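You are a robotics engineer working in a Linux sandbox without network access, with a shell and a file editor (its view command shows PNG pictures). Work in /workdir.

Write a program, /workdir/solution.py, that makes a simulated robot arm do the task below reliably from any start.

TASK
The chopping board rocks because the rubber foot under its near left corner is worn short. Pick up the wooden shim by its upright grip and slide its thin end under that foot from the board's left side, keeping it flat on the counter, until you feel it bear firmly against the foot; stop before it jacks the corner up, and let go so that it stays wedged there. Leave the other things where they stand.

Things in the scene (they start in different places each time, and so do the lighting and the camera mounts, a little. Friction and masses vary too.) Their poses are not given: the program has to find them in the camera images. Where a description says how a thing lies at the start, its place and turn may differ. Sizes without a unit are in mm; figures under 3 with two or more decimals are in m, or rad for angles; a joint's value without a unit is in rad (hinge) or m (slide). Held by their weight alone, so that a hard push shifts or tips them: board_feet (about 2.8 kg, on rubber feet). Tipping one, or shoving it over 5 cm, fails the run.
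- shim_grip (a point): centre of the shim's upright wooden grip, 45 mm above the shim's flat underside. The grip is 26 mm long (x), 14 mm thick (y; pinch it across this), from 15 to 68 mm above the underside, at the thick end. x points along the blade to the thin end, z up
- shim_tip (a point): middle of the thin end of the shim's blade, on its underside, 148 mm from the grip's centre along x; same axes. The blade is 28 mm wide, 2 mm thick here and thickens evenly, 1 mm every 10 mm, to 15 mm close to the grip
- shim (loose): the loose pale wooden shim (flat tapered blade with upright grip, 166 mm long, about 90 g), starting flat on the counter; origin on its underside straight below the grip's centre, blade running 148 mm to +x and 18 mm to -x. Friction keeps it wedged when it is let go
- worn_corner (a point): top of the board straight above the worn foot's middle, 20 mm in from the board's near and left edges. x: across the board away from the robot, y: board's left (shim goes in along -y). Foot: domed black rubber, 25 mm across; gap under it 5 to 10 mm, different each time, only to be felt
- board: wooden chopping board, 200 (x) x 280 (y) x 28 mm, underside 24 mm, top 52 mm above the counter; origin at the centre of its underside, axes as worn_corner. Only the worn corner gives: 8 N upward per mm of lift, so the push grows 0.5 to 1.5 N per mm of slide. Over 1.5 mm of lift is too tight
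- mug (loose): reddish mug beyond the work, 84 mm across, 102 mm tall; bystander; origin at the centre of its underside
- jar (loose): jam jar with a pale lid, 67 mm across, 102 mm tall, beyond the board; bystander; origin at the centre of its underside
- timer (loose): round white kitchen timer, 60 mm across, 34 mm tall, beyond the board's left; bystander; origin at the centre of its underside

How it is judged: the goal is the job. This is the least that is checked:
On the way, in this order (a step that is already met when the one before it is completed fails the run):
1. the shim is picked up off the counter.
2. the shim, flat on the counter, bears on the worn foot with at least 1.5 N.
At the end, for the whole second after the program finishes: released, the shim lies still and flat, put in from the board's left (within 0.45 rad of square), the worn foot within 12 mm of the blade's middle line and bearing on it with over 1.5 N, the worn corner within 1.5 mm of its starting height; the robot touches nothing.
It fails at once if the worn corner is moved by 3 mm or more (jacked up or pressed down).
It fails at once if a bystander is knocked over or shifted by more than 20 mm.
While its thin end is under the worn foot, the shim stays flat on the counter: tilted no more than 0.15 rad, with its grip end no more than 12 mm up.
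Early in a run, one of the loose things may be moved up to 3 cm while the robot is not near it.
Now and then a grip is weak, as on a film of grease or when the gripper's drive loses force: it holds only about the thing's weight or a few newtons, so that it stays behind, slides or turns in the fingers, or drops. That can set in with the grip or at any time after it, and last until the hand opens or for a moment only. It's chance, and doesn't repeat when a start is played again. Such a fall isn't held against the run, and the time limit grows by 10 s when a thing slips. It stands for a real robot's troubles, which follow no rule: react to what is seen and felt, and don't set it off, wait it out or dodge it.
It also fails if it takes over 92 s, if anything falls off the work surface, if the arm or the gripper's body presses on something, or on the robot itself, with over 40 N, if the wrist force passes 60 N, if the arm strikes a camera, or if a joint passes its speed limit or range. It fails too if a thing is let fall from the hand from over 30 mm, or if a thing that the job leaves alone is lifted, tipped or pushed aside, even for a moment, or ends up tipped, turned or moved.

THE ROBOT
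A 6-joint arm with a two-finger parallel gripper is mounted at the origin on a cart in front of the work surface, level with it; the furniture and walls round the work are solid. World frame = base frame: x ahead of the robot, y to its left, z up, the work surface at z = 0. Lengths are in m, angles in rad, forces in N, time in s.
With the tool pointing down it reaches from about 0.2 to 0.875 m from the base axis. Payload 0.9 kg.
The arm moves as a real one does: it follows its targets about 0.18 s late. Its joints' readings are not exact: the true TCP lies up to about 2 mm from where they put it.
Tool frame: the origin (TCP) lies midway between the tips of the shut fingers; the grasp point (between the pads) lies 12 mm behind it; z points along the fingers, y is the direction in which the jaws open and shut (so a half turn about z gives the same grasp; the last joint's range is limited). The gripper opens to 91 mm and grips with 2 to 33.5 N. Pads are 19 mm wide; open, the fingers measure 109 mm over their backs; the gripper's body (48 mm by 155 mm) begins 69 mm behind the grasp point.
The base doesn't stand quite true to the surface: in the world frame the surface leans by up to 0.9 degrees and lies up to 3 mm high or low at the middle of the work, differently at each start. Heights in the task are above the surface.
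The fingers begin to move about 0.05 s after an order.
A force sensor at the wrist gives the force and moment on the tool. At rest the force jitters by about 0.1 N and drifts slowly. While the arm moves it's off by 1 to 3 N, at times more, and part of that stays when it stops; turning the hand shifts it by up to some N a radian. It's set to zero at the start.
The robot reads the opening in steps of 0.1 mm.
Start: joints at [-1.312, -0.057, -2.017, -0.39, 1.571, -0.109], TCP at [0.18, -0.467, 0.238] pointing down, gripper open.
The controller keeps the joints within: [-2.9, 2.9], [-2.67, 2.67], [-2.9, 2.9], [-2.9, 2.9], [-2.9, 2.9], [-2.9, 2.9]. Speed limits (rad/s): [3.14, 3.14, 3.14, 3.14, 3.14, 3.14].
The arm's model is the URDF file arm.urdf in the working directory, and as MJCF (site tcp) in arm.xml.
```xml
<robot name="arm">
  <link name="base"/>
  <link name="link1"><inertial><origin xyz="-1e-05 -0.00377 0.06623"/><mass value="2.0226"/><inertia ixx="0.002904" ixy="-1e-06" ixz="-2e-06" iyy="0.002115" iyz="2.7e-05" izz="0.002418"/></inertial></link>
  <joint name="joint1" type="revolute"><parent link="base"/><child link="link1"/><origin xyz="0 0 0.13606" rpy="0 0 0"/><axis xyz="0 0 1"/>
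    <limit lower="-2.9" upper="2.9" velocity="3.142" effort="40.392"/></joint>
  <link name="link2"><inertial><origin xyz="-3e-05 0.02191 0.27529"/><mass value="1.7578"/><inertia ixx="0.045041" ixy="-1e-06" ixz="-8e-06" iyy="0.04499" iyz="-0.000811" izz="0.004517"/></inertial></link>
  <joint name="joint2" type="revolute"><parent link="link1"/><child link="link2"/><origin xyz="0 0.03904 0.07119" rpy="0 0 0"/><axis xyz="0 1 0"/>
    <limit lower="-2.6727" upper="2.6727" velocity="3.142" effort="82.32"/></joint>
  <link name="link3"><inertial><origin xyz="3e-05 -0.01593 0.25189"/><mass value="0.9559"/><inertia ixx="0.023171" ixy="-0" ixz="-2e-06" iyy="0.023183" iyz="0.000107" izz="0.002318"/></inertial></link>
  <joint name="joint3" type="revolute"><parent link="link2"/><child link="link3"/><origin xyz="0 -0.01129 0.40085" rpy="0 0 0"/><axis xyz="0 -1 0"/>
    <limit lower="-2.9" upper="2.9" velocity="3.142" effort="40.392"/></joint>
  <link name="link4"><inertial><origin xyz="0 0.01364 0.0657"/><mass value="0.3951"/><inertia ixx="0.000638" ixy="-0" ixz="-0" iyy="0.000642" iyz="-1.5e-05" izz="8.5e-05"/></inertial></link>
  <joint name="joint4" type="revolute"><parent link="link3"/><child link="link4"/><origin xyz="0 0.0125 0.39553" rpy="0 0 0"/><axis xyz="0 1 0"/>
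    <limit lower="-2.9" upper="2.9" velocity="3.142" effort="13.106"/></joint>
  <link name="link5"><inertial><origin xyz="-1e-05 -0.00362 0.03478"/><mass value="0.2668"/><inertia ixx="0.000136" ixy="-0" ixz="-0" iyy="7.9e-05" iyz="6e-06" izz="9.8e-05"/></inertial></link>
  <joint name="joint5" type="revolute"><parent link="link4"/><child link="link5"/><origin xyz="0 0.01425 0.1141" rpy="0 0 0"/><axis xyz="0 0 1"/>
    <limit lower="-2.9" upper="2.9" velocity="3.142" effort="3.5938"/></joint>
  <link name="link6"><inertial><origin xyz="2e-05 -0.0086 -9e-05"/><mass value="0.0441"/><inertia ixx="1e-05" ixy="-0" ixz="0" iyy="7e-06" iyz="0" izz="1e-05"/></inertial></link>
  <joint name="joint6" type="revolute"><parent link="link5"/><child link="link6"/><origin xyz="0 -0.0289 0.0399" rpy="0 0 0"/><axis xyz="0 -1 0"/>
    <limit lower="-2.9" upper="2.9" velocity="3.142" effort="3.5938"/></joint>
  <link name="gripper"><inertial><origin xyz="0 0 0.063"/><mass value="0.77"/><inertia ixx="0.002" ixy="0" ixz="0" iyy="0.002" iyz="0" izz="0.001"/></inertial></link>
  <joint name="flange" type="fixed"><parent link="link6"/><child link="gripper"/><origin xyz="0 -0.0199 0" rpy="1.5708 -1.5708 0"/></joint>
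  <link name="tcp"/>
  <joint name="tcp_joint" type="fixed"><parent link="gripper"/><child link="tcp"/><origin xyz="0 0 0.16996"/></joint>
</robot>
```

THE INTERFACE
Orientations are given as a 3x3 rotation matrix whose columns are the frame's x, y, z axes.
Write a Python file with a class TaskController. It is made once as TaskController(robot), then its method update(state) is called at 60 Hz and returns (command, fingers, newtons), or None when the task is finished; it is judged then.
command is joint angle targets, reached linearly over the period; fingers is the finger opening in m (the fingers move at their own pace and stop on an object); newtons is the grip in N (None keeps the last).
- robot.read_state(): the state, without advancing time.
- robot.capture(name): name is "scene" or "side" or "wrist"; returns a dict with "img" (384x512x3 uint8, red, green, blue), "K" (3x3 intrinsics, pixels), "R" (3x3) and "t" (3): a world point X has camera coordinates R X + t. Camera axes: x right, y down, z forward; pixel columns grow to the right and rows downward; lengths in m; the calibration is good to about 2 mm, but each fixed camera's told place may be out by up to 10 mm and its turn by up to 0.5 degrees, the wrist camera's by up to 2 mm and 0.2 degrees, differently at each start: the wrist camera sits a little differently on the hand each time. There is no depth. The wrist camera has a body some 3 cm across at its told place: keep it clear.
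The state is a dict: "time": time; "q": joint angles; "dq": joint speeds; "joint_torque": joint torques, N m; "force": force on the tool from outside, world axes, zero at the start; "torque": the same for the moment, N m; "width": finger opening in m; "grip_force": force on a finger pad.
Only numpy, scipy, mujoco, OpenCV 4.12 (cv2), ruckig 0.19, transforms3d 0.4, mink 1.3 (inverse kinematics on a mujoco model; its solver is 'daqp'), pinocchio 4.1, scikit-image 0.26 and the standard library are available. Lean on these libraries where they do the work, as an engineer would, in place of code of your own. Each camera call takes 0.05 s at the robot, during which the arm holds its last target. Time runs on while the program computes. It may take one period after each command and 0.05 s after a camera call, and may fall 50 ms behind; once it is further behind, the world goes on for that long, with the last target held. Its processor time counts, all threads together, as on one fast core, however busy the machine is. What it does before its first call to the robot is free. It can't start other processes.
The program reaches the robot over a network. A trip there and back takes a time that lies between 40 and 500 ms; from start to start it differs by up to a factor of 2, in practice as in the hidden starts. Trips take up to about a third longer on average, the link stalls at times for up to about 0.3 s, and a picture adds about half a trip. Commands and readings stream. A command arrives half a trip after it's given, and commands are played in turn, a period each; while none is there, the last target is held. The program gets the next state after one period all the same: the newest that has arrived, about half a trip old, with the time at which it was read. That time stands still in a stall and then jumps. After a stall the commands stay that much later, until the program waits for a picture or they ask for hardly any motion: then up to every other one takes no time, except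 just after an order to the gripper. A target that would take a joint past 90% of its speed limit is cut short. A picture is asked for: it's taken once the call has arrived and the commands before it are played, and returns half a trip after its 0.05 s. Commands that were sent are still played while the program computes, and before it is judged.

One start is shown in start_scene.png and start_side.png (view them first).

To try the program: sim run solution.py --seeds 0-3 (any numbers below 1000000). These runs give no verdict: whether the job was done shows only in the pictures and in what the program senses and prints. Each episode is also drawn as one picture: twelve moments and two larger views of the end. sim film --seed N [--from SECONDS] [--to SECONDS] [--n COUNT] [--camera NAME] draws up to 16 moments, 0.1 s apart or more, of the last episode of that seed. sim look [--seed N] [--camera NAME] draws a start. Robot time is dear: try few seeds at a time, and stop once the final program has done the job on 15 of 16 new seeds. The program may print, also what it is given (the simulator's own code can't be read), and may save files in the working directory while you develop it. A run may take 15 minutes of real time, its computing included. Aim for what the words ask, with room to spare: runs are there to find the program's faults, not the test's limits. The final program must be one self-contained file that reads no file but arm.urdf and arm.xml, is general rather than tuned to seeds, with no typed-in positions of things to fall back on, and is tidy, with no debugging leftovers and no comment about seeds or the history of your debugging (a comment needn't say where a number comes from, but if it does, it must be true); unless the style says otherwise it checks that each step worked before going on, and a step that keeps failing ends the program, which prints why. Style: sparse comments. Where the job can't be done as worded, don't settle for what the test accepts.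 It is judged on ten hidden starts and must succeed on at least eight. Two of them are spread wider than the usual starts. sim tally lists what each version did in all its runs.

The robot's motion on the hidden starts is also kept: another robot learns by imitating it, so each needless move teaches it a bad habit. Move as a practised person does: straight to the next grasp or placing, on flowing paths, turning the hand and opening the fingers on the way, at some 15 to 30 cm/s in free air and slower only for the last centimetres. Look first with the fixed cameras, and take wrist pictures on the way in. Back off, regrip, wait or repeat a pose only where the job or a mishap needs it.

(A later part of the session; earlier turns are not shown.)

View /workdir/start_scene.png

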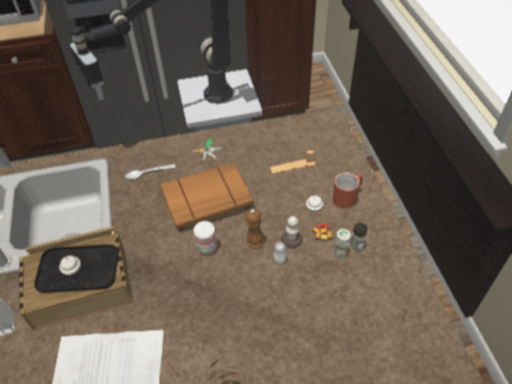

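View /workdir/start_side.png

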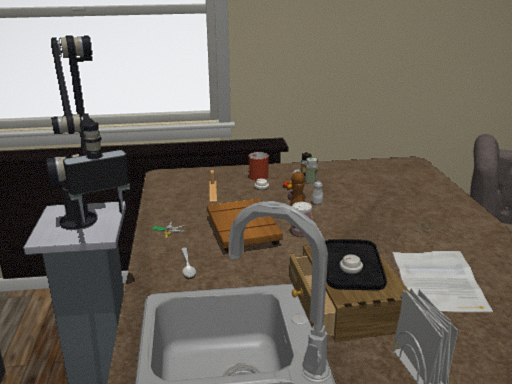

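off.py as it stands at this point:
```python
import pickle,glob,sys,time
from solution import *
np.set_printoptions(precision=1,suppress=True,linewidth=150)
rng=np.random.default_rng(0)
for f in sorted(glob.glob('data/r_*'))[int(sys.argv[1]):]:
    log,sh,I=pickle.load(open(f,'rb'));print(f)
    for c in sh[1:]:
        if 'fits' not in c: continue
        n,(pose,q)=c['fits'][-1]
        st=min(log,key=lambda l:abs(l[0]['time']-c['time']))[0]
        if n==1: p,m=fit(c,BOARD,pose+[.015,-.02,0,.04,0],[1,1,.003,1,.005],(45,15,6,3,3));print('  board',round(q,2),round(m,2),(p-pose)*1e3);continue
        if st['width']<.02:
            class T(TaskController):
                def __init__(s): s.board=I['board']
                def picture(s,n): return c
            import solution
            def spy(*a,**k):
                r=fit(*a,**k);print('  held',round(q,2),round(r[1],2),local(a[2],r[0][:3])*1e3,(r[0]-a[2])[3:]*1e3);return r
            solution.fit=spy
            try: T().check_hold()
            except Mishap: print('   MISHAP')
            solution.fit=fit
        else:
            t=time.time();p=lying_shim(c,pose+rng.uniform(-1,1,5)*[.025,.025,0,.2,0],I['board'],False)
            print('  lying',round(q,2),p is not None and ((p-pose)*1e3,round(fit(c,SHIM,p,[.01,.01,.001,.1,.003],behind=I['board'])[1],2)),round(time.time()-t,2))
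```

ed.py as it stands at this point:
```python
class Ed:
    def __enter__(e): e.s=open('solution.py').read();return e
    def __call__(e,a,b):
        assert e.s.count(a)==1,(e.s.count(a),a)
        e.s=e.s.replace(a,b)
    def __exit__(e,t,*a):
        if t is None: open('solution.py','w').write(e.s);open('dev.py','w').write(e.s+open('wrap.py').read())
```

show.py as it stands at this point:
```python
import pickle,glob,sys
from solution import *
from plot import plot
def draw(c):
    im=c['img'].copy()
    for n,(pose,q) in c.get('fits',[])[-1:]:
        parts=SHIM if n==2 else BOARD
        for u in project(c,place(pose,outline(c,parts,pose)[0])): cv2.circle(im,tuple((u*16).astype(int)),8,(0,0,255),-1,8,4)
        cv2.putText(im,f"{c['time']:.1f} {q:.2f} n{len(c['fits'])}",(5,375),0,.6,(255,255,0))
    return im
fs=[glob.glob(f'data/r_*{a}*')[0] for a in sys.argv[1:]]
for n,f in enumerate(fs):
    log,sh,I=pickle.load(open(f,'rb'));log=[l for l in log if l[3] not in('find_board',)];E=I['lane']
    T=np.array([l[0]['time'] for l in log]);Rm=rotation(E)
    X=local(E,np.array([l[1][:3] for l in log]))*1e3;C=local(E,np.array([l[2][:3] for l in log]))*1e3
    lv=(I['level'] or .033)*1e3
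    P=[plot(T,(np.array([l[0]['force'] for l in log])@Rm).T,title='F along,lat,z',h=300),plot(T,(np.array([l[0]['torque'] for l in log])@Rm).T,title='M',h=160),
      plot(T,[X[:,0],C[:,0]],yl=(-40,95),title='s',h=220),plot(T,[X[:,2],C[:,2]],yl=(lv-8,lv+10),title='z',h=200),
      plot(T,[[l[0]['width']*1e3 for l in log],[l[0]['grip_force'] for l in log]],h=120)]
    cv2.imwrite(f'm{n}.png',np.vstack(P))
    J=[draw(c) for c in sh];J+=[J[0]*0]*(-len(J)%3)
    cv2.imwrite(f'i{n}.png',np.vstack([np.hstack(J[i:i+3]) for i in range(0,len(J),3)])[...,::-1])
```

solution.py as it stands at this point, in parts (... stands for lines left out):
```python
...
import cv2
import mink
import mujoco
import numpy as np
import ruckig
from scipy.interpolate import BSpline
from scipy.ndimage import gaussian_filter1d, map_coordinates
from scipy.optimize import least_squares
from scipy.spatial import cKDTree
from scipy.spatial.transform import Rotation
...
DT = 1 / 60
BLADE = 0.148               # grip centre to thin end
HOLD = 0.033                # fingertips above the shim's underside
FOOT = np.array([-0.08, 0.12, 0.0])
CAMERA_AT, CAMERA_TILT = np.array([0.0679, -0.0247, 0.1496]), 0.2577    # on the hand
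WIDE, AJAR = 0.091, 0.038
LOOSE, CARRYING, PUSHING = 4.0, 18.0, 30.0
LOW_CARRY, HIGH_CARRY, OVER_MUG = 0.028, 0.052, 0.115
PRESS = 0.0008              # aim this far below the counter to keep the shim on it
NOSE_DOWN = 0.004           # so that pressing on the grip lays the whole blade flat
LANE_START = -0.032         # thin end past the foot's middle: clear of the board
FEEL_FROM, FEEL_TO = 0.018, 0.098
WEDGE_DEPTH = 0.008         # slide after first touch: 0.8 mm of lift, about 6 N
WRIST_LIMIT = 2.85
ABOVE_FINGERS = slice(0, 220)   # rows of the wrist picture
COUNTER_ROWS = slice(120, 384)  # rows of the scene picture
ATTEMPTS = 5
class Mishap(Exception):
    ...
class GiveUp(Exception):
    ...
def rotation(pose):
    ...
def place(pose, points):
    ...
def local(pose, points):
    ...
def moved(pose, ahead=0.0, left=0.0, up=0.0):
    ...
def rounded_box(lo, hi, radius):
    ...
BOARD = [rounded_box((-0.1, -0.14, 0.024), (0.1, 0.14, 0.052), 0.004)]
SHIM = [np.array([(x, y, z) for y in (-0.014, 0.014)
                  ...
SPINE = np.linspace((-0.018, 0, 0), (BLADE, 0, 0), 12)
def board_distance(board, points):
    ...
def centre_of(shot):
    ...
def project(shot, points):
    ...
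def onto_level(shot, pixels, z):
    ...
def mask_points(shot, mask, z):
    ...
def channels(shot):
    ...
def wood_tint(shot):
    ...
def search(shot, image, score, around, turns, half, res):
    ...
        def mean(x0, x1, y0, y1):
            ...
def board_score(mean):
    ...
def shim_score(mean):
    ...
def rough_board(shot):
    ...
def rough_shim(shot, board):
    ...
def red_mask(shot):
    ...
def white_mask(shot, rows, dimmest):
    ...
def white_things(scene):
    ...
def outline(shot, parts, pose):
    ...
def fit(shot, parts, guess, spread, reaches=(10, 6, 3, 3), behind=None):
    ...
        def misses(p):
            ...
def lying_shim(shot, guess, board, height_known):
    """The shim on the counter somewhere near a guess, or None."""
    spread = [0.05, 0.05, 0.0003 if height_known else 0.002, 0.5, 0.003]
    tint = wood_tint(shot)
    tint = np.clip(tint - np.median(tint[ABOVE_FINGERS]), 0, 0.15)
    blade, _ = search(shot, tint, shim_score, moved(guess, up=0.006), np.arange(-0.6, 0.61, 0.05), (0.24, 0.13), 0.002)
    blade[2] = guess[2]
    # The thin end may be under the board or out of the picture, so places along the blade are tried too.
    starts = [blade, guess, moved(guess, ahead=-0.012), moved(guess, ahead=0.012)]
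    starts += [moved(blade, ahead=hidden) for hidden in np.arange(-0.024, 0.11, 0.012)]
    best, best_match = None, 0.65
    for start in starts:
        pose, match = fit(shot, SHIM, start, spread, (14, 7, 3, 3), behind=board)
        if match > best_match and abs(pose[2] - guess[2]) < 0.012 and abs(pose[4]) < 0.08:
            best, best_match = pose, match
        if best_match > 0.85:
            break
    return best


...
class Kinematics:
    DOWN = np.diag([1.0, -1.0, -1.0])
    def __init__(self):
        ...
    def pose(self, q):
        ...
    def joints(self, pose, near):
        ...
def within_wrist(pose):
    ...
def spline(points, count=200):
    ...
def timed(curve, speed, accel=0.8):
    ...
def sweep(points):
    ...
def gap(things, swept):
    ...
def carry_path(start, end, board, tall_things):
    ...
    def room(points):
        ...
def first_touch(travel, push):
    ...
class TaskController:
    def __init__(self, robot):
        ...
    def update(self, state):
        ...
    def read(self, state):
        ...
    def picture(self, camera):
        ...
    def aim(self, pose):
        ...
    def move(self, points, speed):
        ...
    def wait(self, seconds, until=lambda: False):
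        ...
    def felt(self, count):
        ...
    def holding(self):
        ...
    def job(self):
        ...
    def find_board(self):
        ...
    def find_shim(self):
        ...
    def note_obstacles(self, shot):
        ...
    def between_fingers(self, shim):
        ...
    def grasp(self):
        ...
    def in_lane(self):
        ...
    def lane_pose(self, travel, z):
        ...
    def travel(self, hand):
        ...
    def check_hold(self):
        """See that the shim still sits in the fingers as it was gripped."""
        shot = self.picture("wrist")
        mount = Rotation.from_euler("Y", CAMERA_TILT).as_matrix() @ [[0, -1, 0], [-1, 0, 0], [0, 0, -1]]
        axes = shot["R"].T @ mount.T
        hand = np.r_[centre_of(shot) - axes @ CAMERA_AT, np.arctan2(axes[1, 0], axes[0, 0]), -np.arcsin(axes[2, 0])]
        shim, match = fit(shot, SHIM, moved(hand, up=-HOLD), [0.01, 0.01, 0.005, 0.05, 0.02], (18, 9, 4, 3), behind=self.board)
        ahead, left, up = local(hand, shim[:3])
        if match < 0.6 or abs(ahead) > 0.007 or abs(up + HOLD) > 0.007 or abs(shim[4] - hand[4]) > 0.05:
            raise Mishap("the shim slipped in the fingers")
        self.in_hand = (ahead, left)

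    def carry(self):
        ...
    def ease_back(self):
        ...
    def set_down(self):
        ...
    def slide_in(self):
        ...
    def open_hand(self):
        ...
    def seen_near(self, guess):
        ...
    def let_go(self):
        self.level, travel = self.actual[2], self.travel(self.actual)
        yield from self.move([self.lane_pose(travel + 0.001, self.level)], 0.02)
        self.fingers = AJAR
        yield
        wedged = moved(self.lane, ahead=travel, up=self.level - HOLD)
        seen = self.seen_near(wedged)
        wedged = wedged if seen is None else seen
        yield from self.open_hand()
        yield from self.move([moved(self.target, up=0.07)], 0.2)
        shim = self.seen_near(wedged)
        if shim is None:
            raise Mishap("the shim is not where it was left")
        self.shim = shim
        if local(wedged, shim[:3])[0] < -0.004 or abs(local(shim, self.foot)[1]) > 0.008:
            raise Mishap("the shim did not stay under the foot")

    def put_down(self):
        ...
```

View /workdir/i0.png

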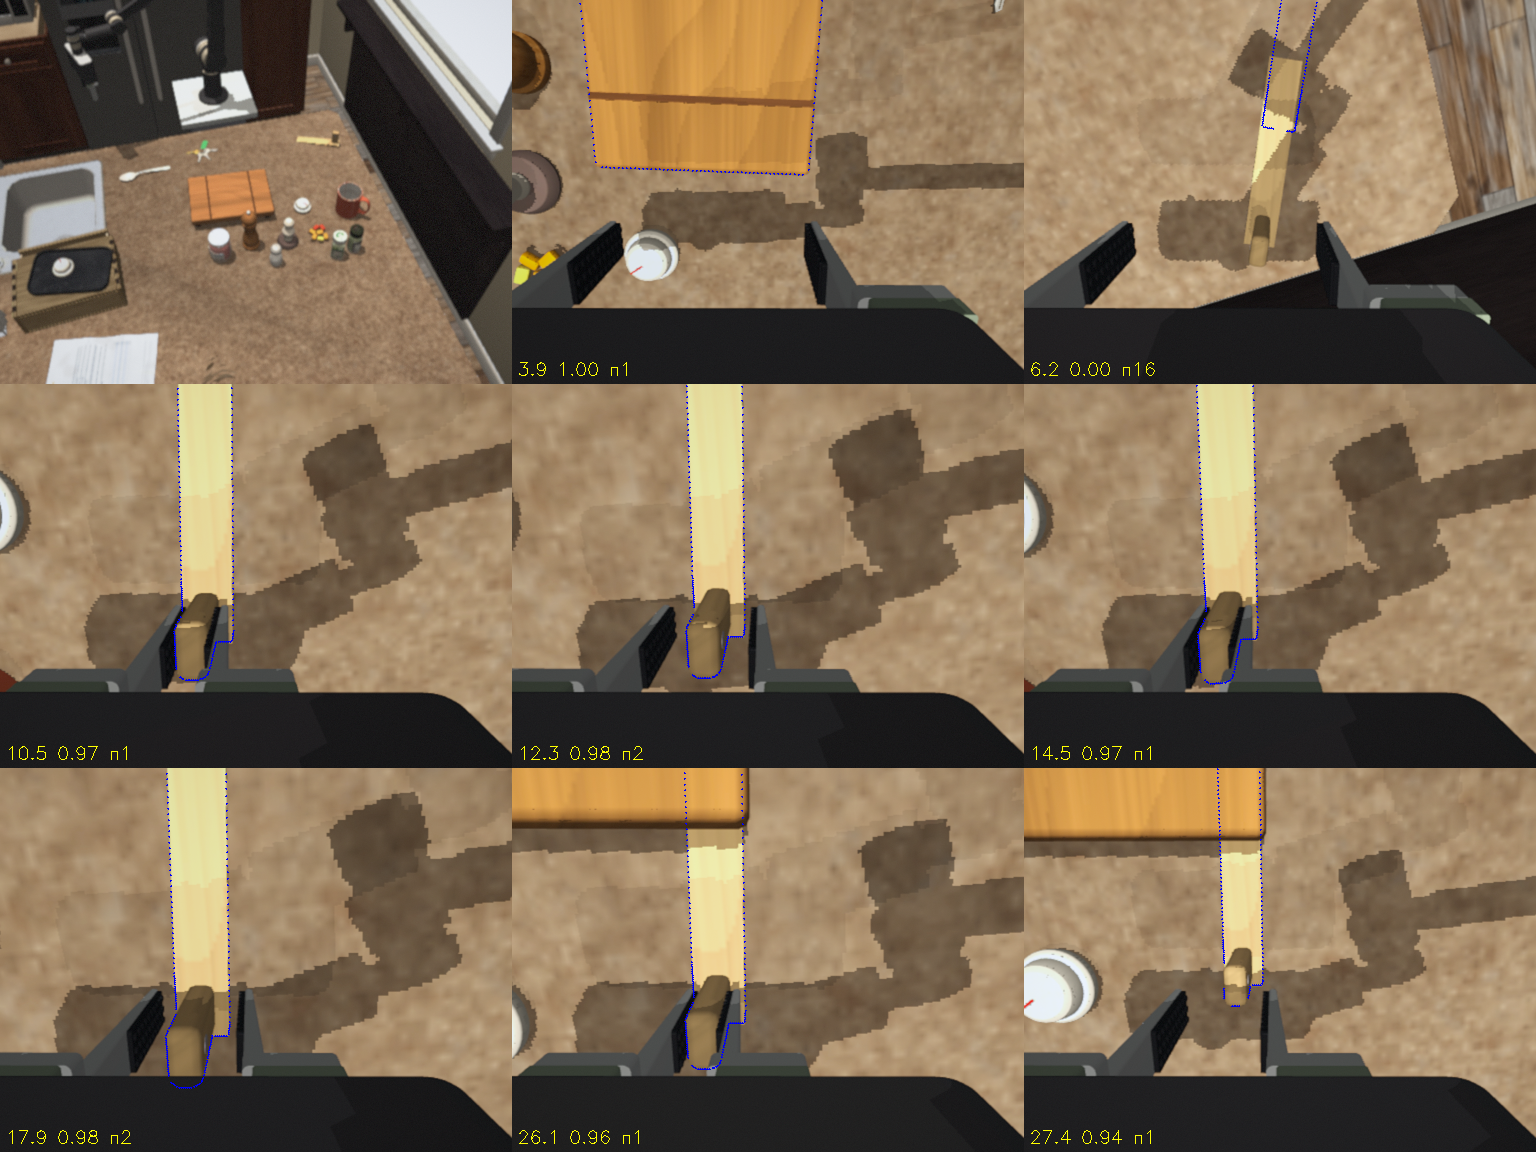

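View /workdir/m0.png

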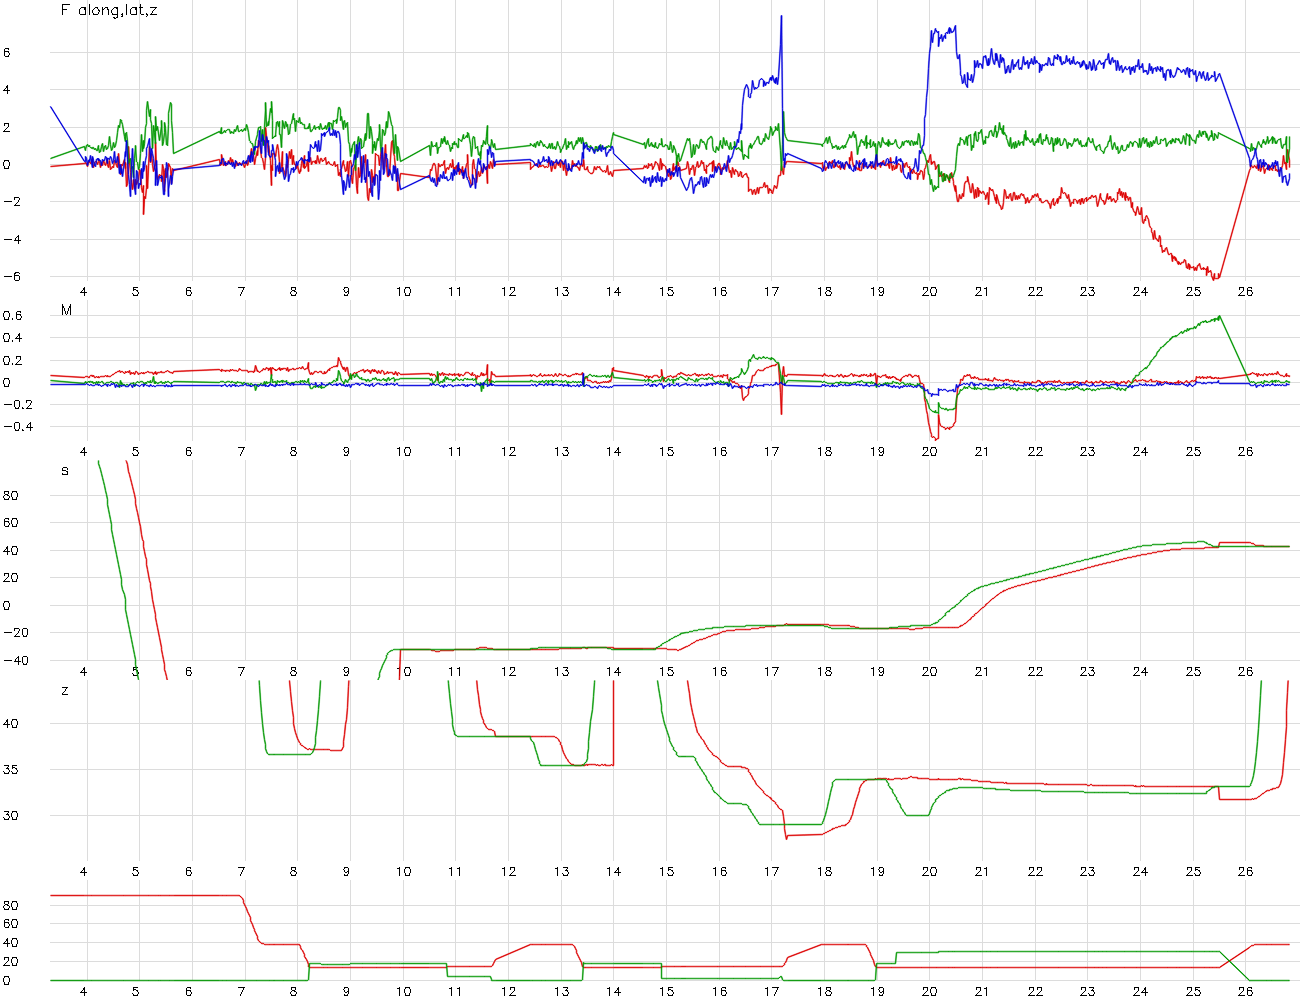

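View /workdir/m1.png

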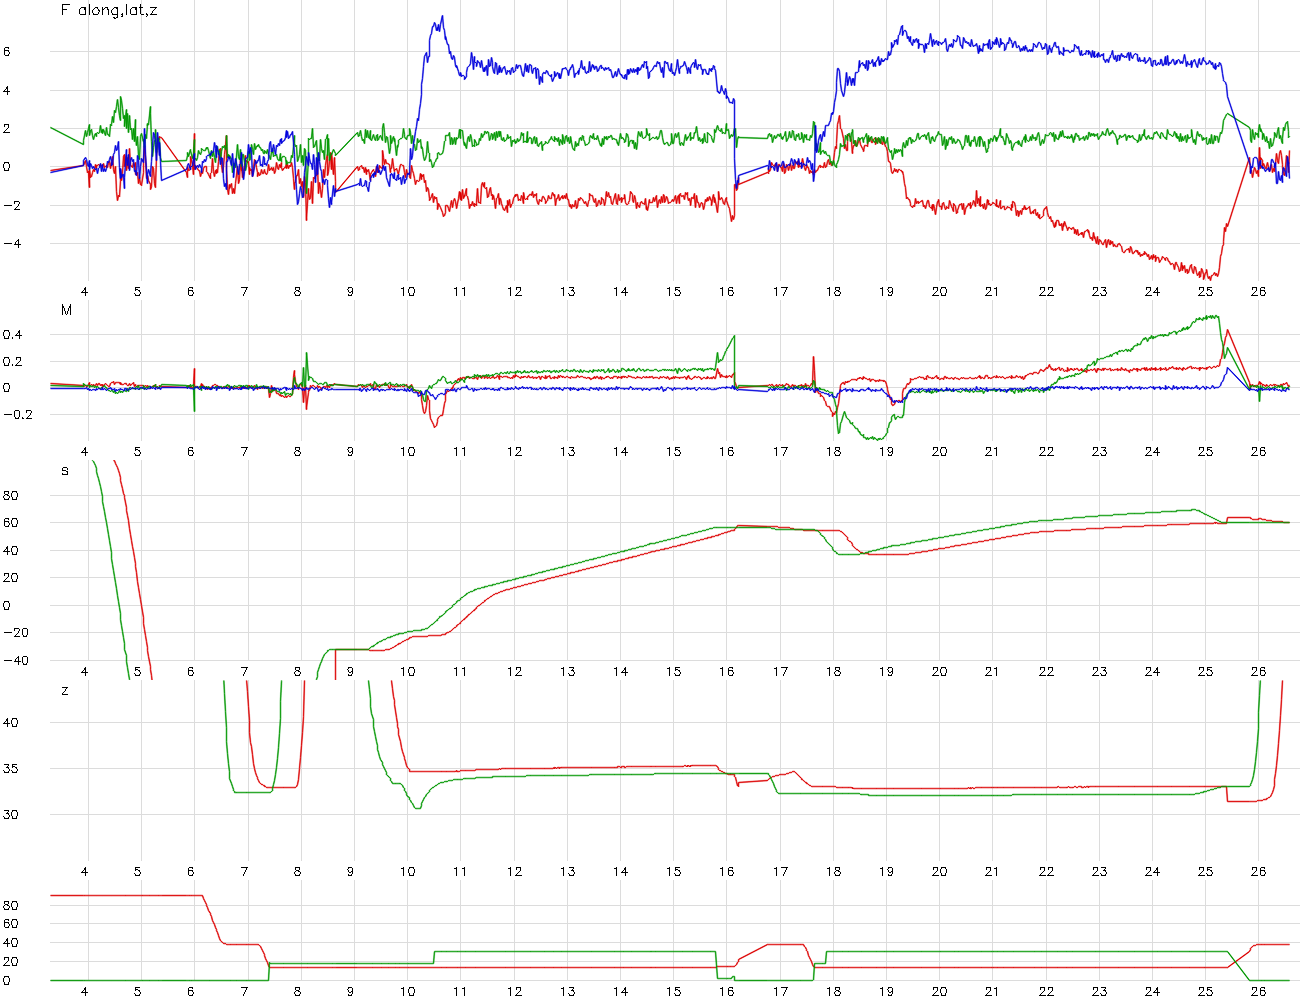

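```bash
cd /workdir; python off.py 0 | grep -E "held|MISH|False"; python - <<'E'
import pickle,glob
log,sh,I=pickle.load(open(glob.glob('data/r_*8418.10*')[0],'rb'))
print([(r[1][0].round(4),round(r[1][1],2)) for r in sh[2]['fits'][:4]])
E
```

```text
  held 1.0 0.88 [2.  0.1 0.3] [1.5 4.4]
  held 1.0 0.88 [2.  0.1 0.1] [0.8 1.8]
  held 0.0 0.79 [  2.7  -2.5 -46.1] [-1.1 12.2]
   MISHAP
  held 0.13 1.0 [ 2.  -1.3 -5.1] [3.6 9.3]
  held 1.0 0.86 [-0.2 -1.2 -0.6] [ 3.6 11.9]
  held 1.0 0.88 [-0.3 -1.1 -1.3] [4.1 8.7]
  held 0.71 0.84 [ 1.7 -0.8 -3.1] [  3.9 -20. ]
  held 1.0 0.97 [ 0.3 -1.4 -1. ] [  3.6 -11.6]
  held 1.0 0.88 [ 0.7 -1.1 -1.5] [  2.5 -15.8]
  held 1.0 0.9 [ 0.4 -0.9 -2.2] [  2.7 -15.1]
  held 0.0 0.97 [ 1.7 -1.1 -0.5] [ 4.1 -3.8]
  held 1.0 0.86 [-0.4 -1.1 -0.7] [ 4.6 -4.7]
  held 0.99 0.97 [-0.  -1.1 -0.8] [ 4.5 -5. ]
  held 0.94 0.94 [ 1.4 -0.5 -3.1] [ -2.7 -36.5]
  held 0.97 0.97 [ 1.2 -0.5 -3.1] [ -2.3 -33.4]
  held 0.88 0.88 [ 1.7 -0.8 -3.2] [  3.9 -20. ]
  held 0.98 0.98 [ 0.5 -1.4 -1.1] [  3.  -13.3]
  held 0.0 0.0 [0. 0. 0.] [0. 0.]
   MISHAP
  held 0.85 0.85 [ 1.1 -0.8 -1.9] [-1.2 10.7]
  held 0.84 0.84 [ 1.8 -0.8 -3.1] [  3.6 -22. ]
  held 0.97 0.97 [-1.6 -1.4 -1.5] [-2.7 56.2]
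   MISHAP
  held 0.97 0.97 [ 0.6 -1.5 -0.6] [5.6 3.1]
  held 0.73 0.73 [2.6 1.  0. ] [-5.  12.4]
[(array([ 3.9020e-01,  4.1290e-01,  3.6000e-03, -2.0481e+00,  2.0000e-04]), np.float64(0.82)), (array([ 3.9020e-01,  4.1290e-01,  3.6000e-03, -2.0481e+00,  2.0000e-04]), np.float64(0.82)), (array([ 0.3966,  0.4251,  0.0101, -2.047 , -0.    ]), np.float64(0.1)), (array([ 0.3972,  0.4028,  0.    , -1.9108,  0.    ]), 0.0)]
```

```bash
cd /workdir; python - <<'E'
from ed import Ed
with Ed() as rep:
  rep("abs(shim[4] - hand[4]) > 0.05","abs(shim[4] - hand[4]) > 0.11")
  rep("best_match > 0.85","best_match > 0.8")
  rep('''        yield from self.move([self.lane_pose(travel + 0.001, self.level)], 0.02)
''','''        eased = max(travel + 0.001, self.travel(self.target) - 0.003)
        yield from self.move([self.lane_pose(eased, self.level)], 0.02)
''')
E
sim run dev.py --seeds 100-105
```

```text
seed 100: ran (22.58 s, 0.19 s of it while the program computed)
  peaks (forces smoothed over 0.04 s; joint_speed as a share of its limit): {'wrist_N': 7.48, 'joint_speed': 0.32}
  printed:
    data/r_1799218518.08.pkl find_board@0.3 find_shim@3.9 grasp@5.4 carry@7.2 set_down@8.4 slide_in@9.9 let_go@19.2 @21.1
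    match [1.0, 0.82, 0.67, 0.68, 0.94] in_hand [ 2.6 -0.7]
    knee 81.9 depth 7.7 top 89.7 rise 2.9 seen 89.8 89.2 lateral 1.3 yaw -0.011
seed 101: ran (26.81 s, 0.57 s of it while the program computed)
  peaks (forces smoothed over 0.04 s; joint_speed as a share of its limit): {'wrist_N': 6.71, 'joint_speed': 0.28}
  printed:
    At 9.1 s the shim slipped in the fingers; trying again
    data/r_1799218528.41.pkl find_board@0.3 find_shim@4.0 grasp@5.8 carry@7.5 put_down@9.1 find_shim@9.6 grasp@12.5 carry@14.6 set_down@16.0 slide_in@17.4 let_go@23.3 @25.3
    match [0.99, 0.86, 0.0, 0.0, 1.0, 0.99, 1.0, 0.94] in_hand [ 1.5 -1. ]
    knee 47.4 depth 8.1 top 55.5 rise 2.6 seen 54.3 54.5 lateral -1.4 yaw 0.014
seed 102: ran (21.63 s, 0.19 s of it while the program computed)
  peaks (forces smoothed over 0.04 s; joint_speed as a share of its limit): {'wrist_N': 8.64, 'joint_speed': 0.29}
  printed:
    data/r_1799218515.44.pkl find_board@0.3 find_shim@3.7 grasp@5.5 carry@7.2 set_down@8.8 slide_in@10.3 let_go@18.3 @20.2
    match [1.0, 1.0, 0.98, 0.97, 0.94] in_hand [ 2.2 -0.7]
    knee 67.0 depth 7.2 top 74.3 rise 3.2 seen 74.4 74.0 lateral -0.2 yaw 0.003
seed 103: ran (22.24 s, 0.17 s of it while the program computed)
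  peaks (forces smoothed over 0.04 s; joint_speed as a share of its limit): {'wrist_N': 16.66, 'joint_speed': 0.27}
  printed:
    data/r_1799218515.12.pkl find_board@0.3 find_shim@3.0 grasp@4.9 carry@6.6 set_down@8.1 slide_in@9.5 let_go@18.9 @20.8
    match [1.0, 0.99, 0.76, 0.8, 0.94] in_hand [ 4.4 -1.9]
    knee 79.1 depth 7.4 top 86.5 rise 3.1 seen 82.0 81.5 lateral -2.1 yaw 0.017
seed 104: ran (20.21 s, 0.17 s of it while the program computed)
  peaks (forces smoothed over 0.04 s; joint_speed as a share of its limit): {'wrist_N': 9.39, 'joint_speed': 0.31}
  printed:
    data/r_1799218535.03.pkl find_board@0.3 find_shim@3.6 grasp@5.3 carry@7.0 set_down@8.3 slide_in@9.5 let_go@16.7 @18.7
    match [1.0, 0.82, 0.87, 0.87, 0.94] in_hand [ 2.  -0.6]
    knee 50.2 depth 7.5 top 57.7 rise 3.2 seen 58.8 59.2 lateral 0.2 yaw 0.003
seed 105: ran (22.47 s, 0.14 s of it while the program computed)
  peaks (forces smoothed over 0.04 s; joint_speed as a share of its limit): {'wrist_N': 9.45, 'joint_speed': 0.28}
  printed:
    data/r_1799218537.16.pkl find_board@0.4 find_shim@4.0 grasp@6.0 carry@7.9 set_down@9.8 slide_in@11.7 let_go@18.6 @21.0
    match [1.0, 0.86, 0.9, 0.99, 0.94] in_hand [ 2.9 -2.6]
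    knee 52.3 depth 7.4 top 59.7 rise 2.9 seen 58.7 58.7 lateral -1.1 yaw 0.015
seed 100 drawn, picture: /workdir/pics/film_29_100.png
seed 101 drawn, picture: /workdir/pics/film_29_101.png
seed 102 drawn, picture: /workdir/pics/film_29_102.png
seed 103 drawn, picture: /workdir/pics/film_29_103.png
seed 104 drawn, picture: /workdir/pics/film_29_104.png
seed 105 drawn, picture: /workdir/pics/film_29_105.png
6 run
```

```bash
cd /workdir; python show.py 8528.41 8515.12 8518.08
```

View /workdir/i0.png

View /workdir/m0.png

View /workdir/m1.png

View /workdir/i1.png

View /workdir/i2.png

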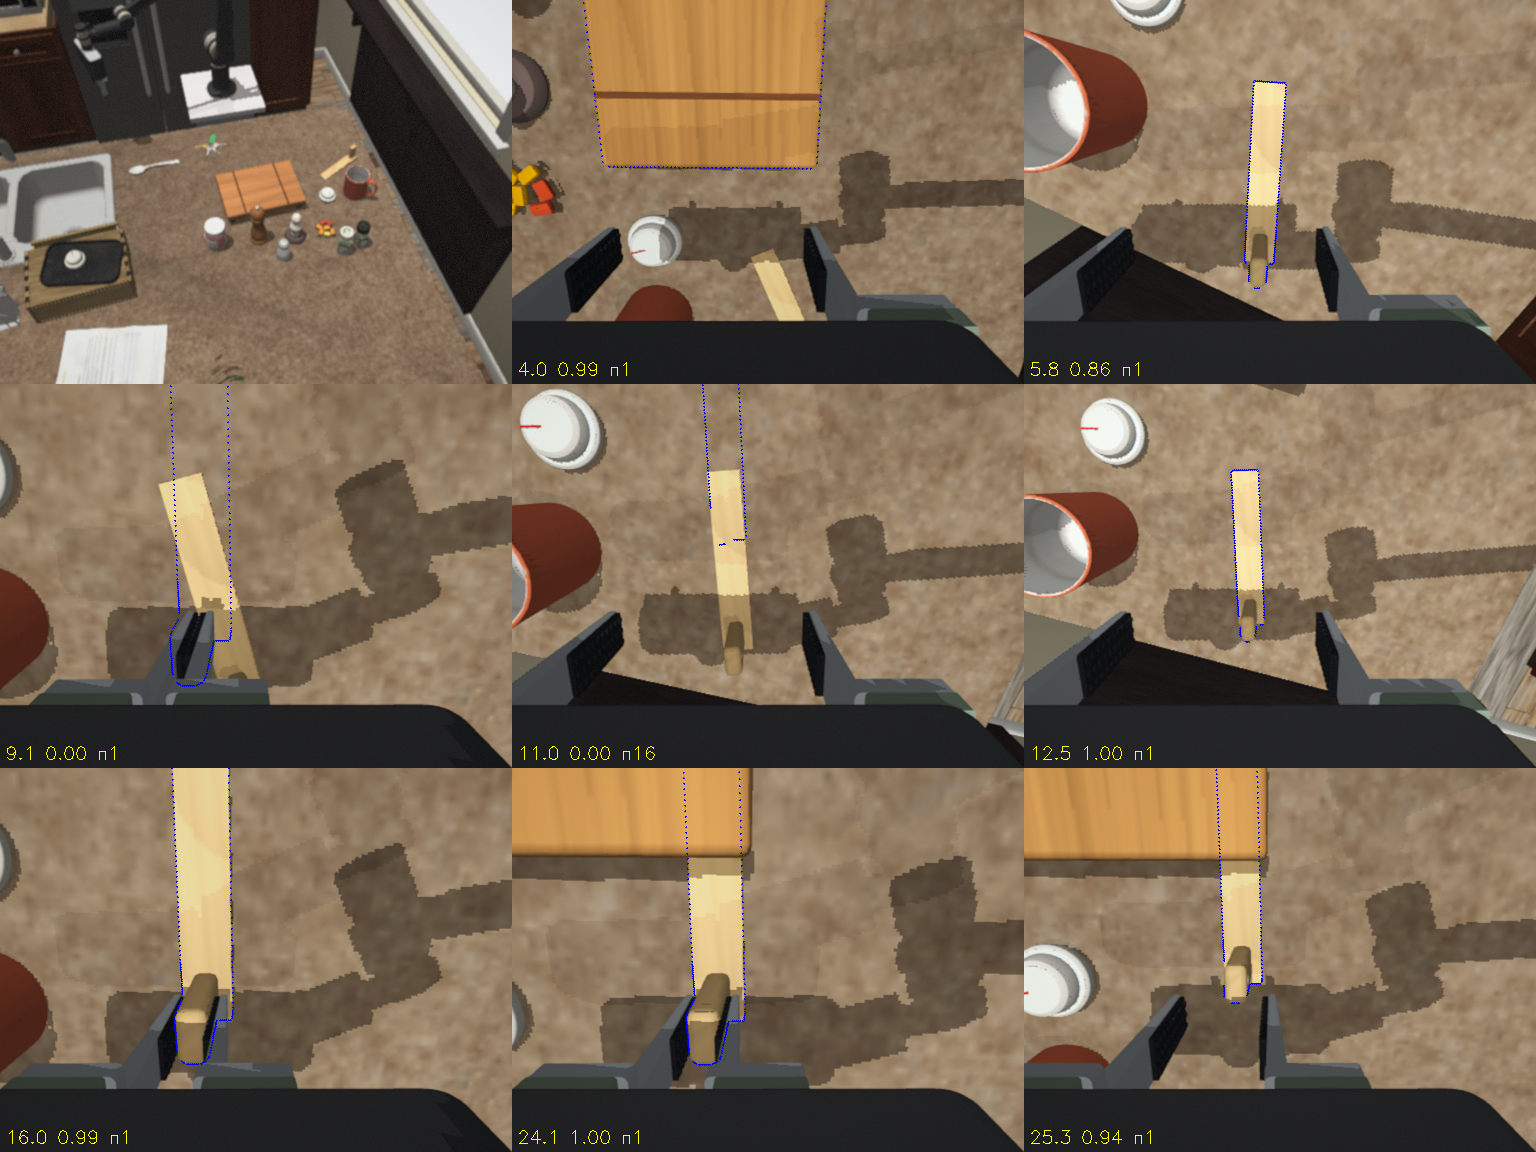

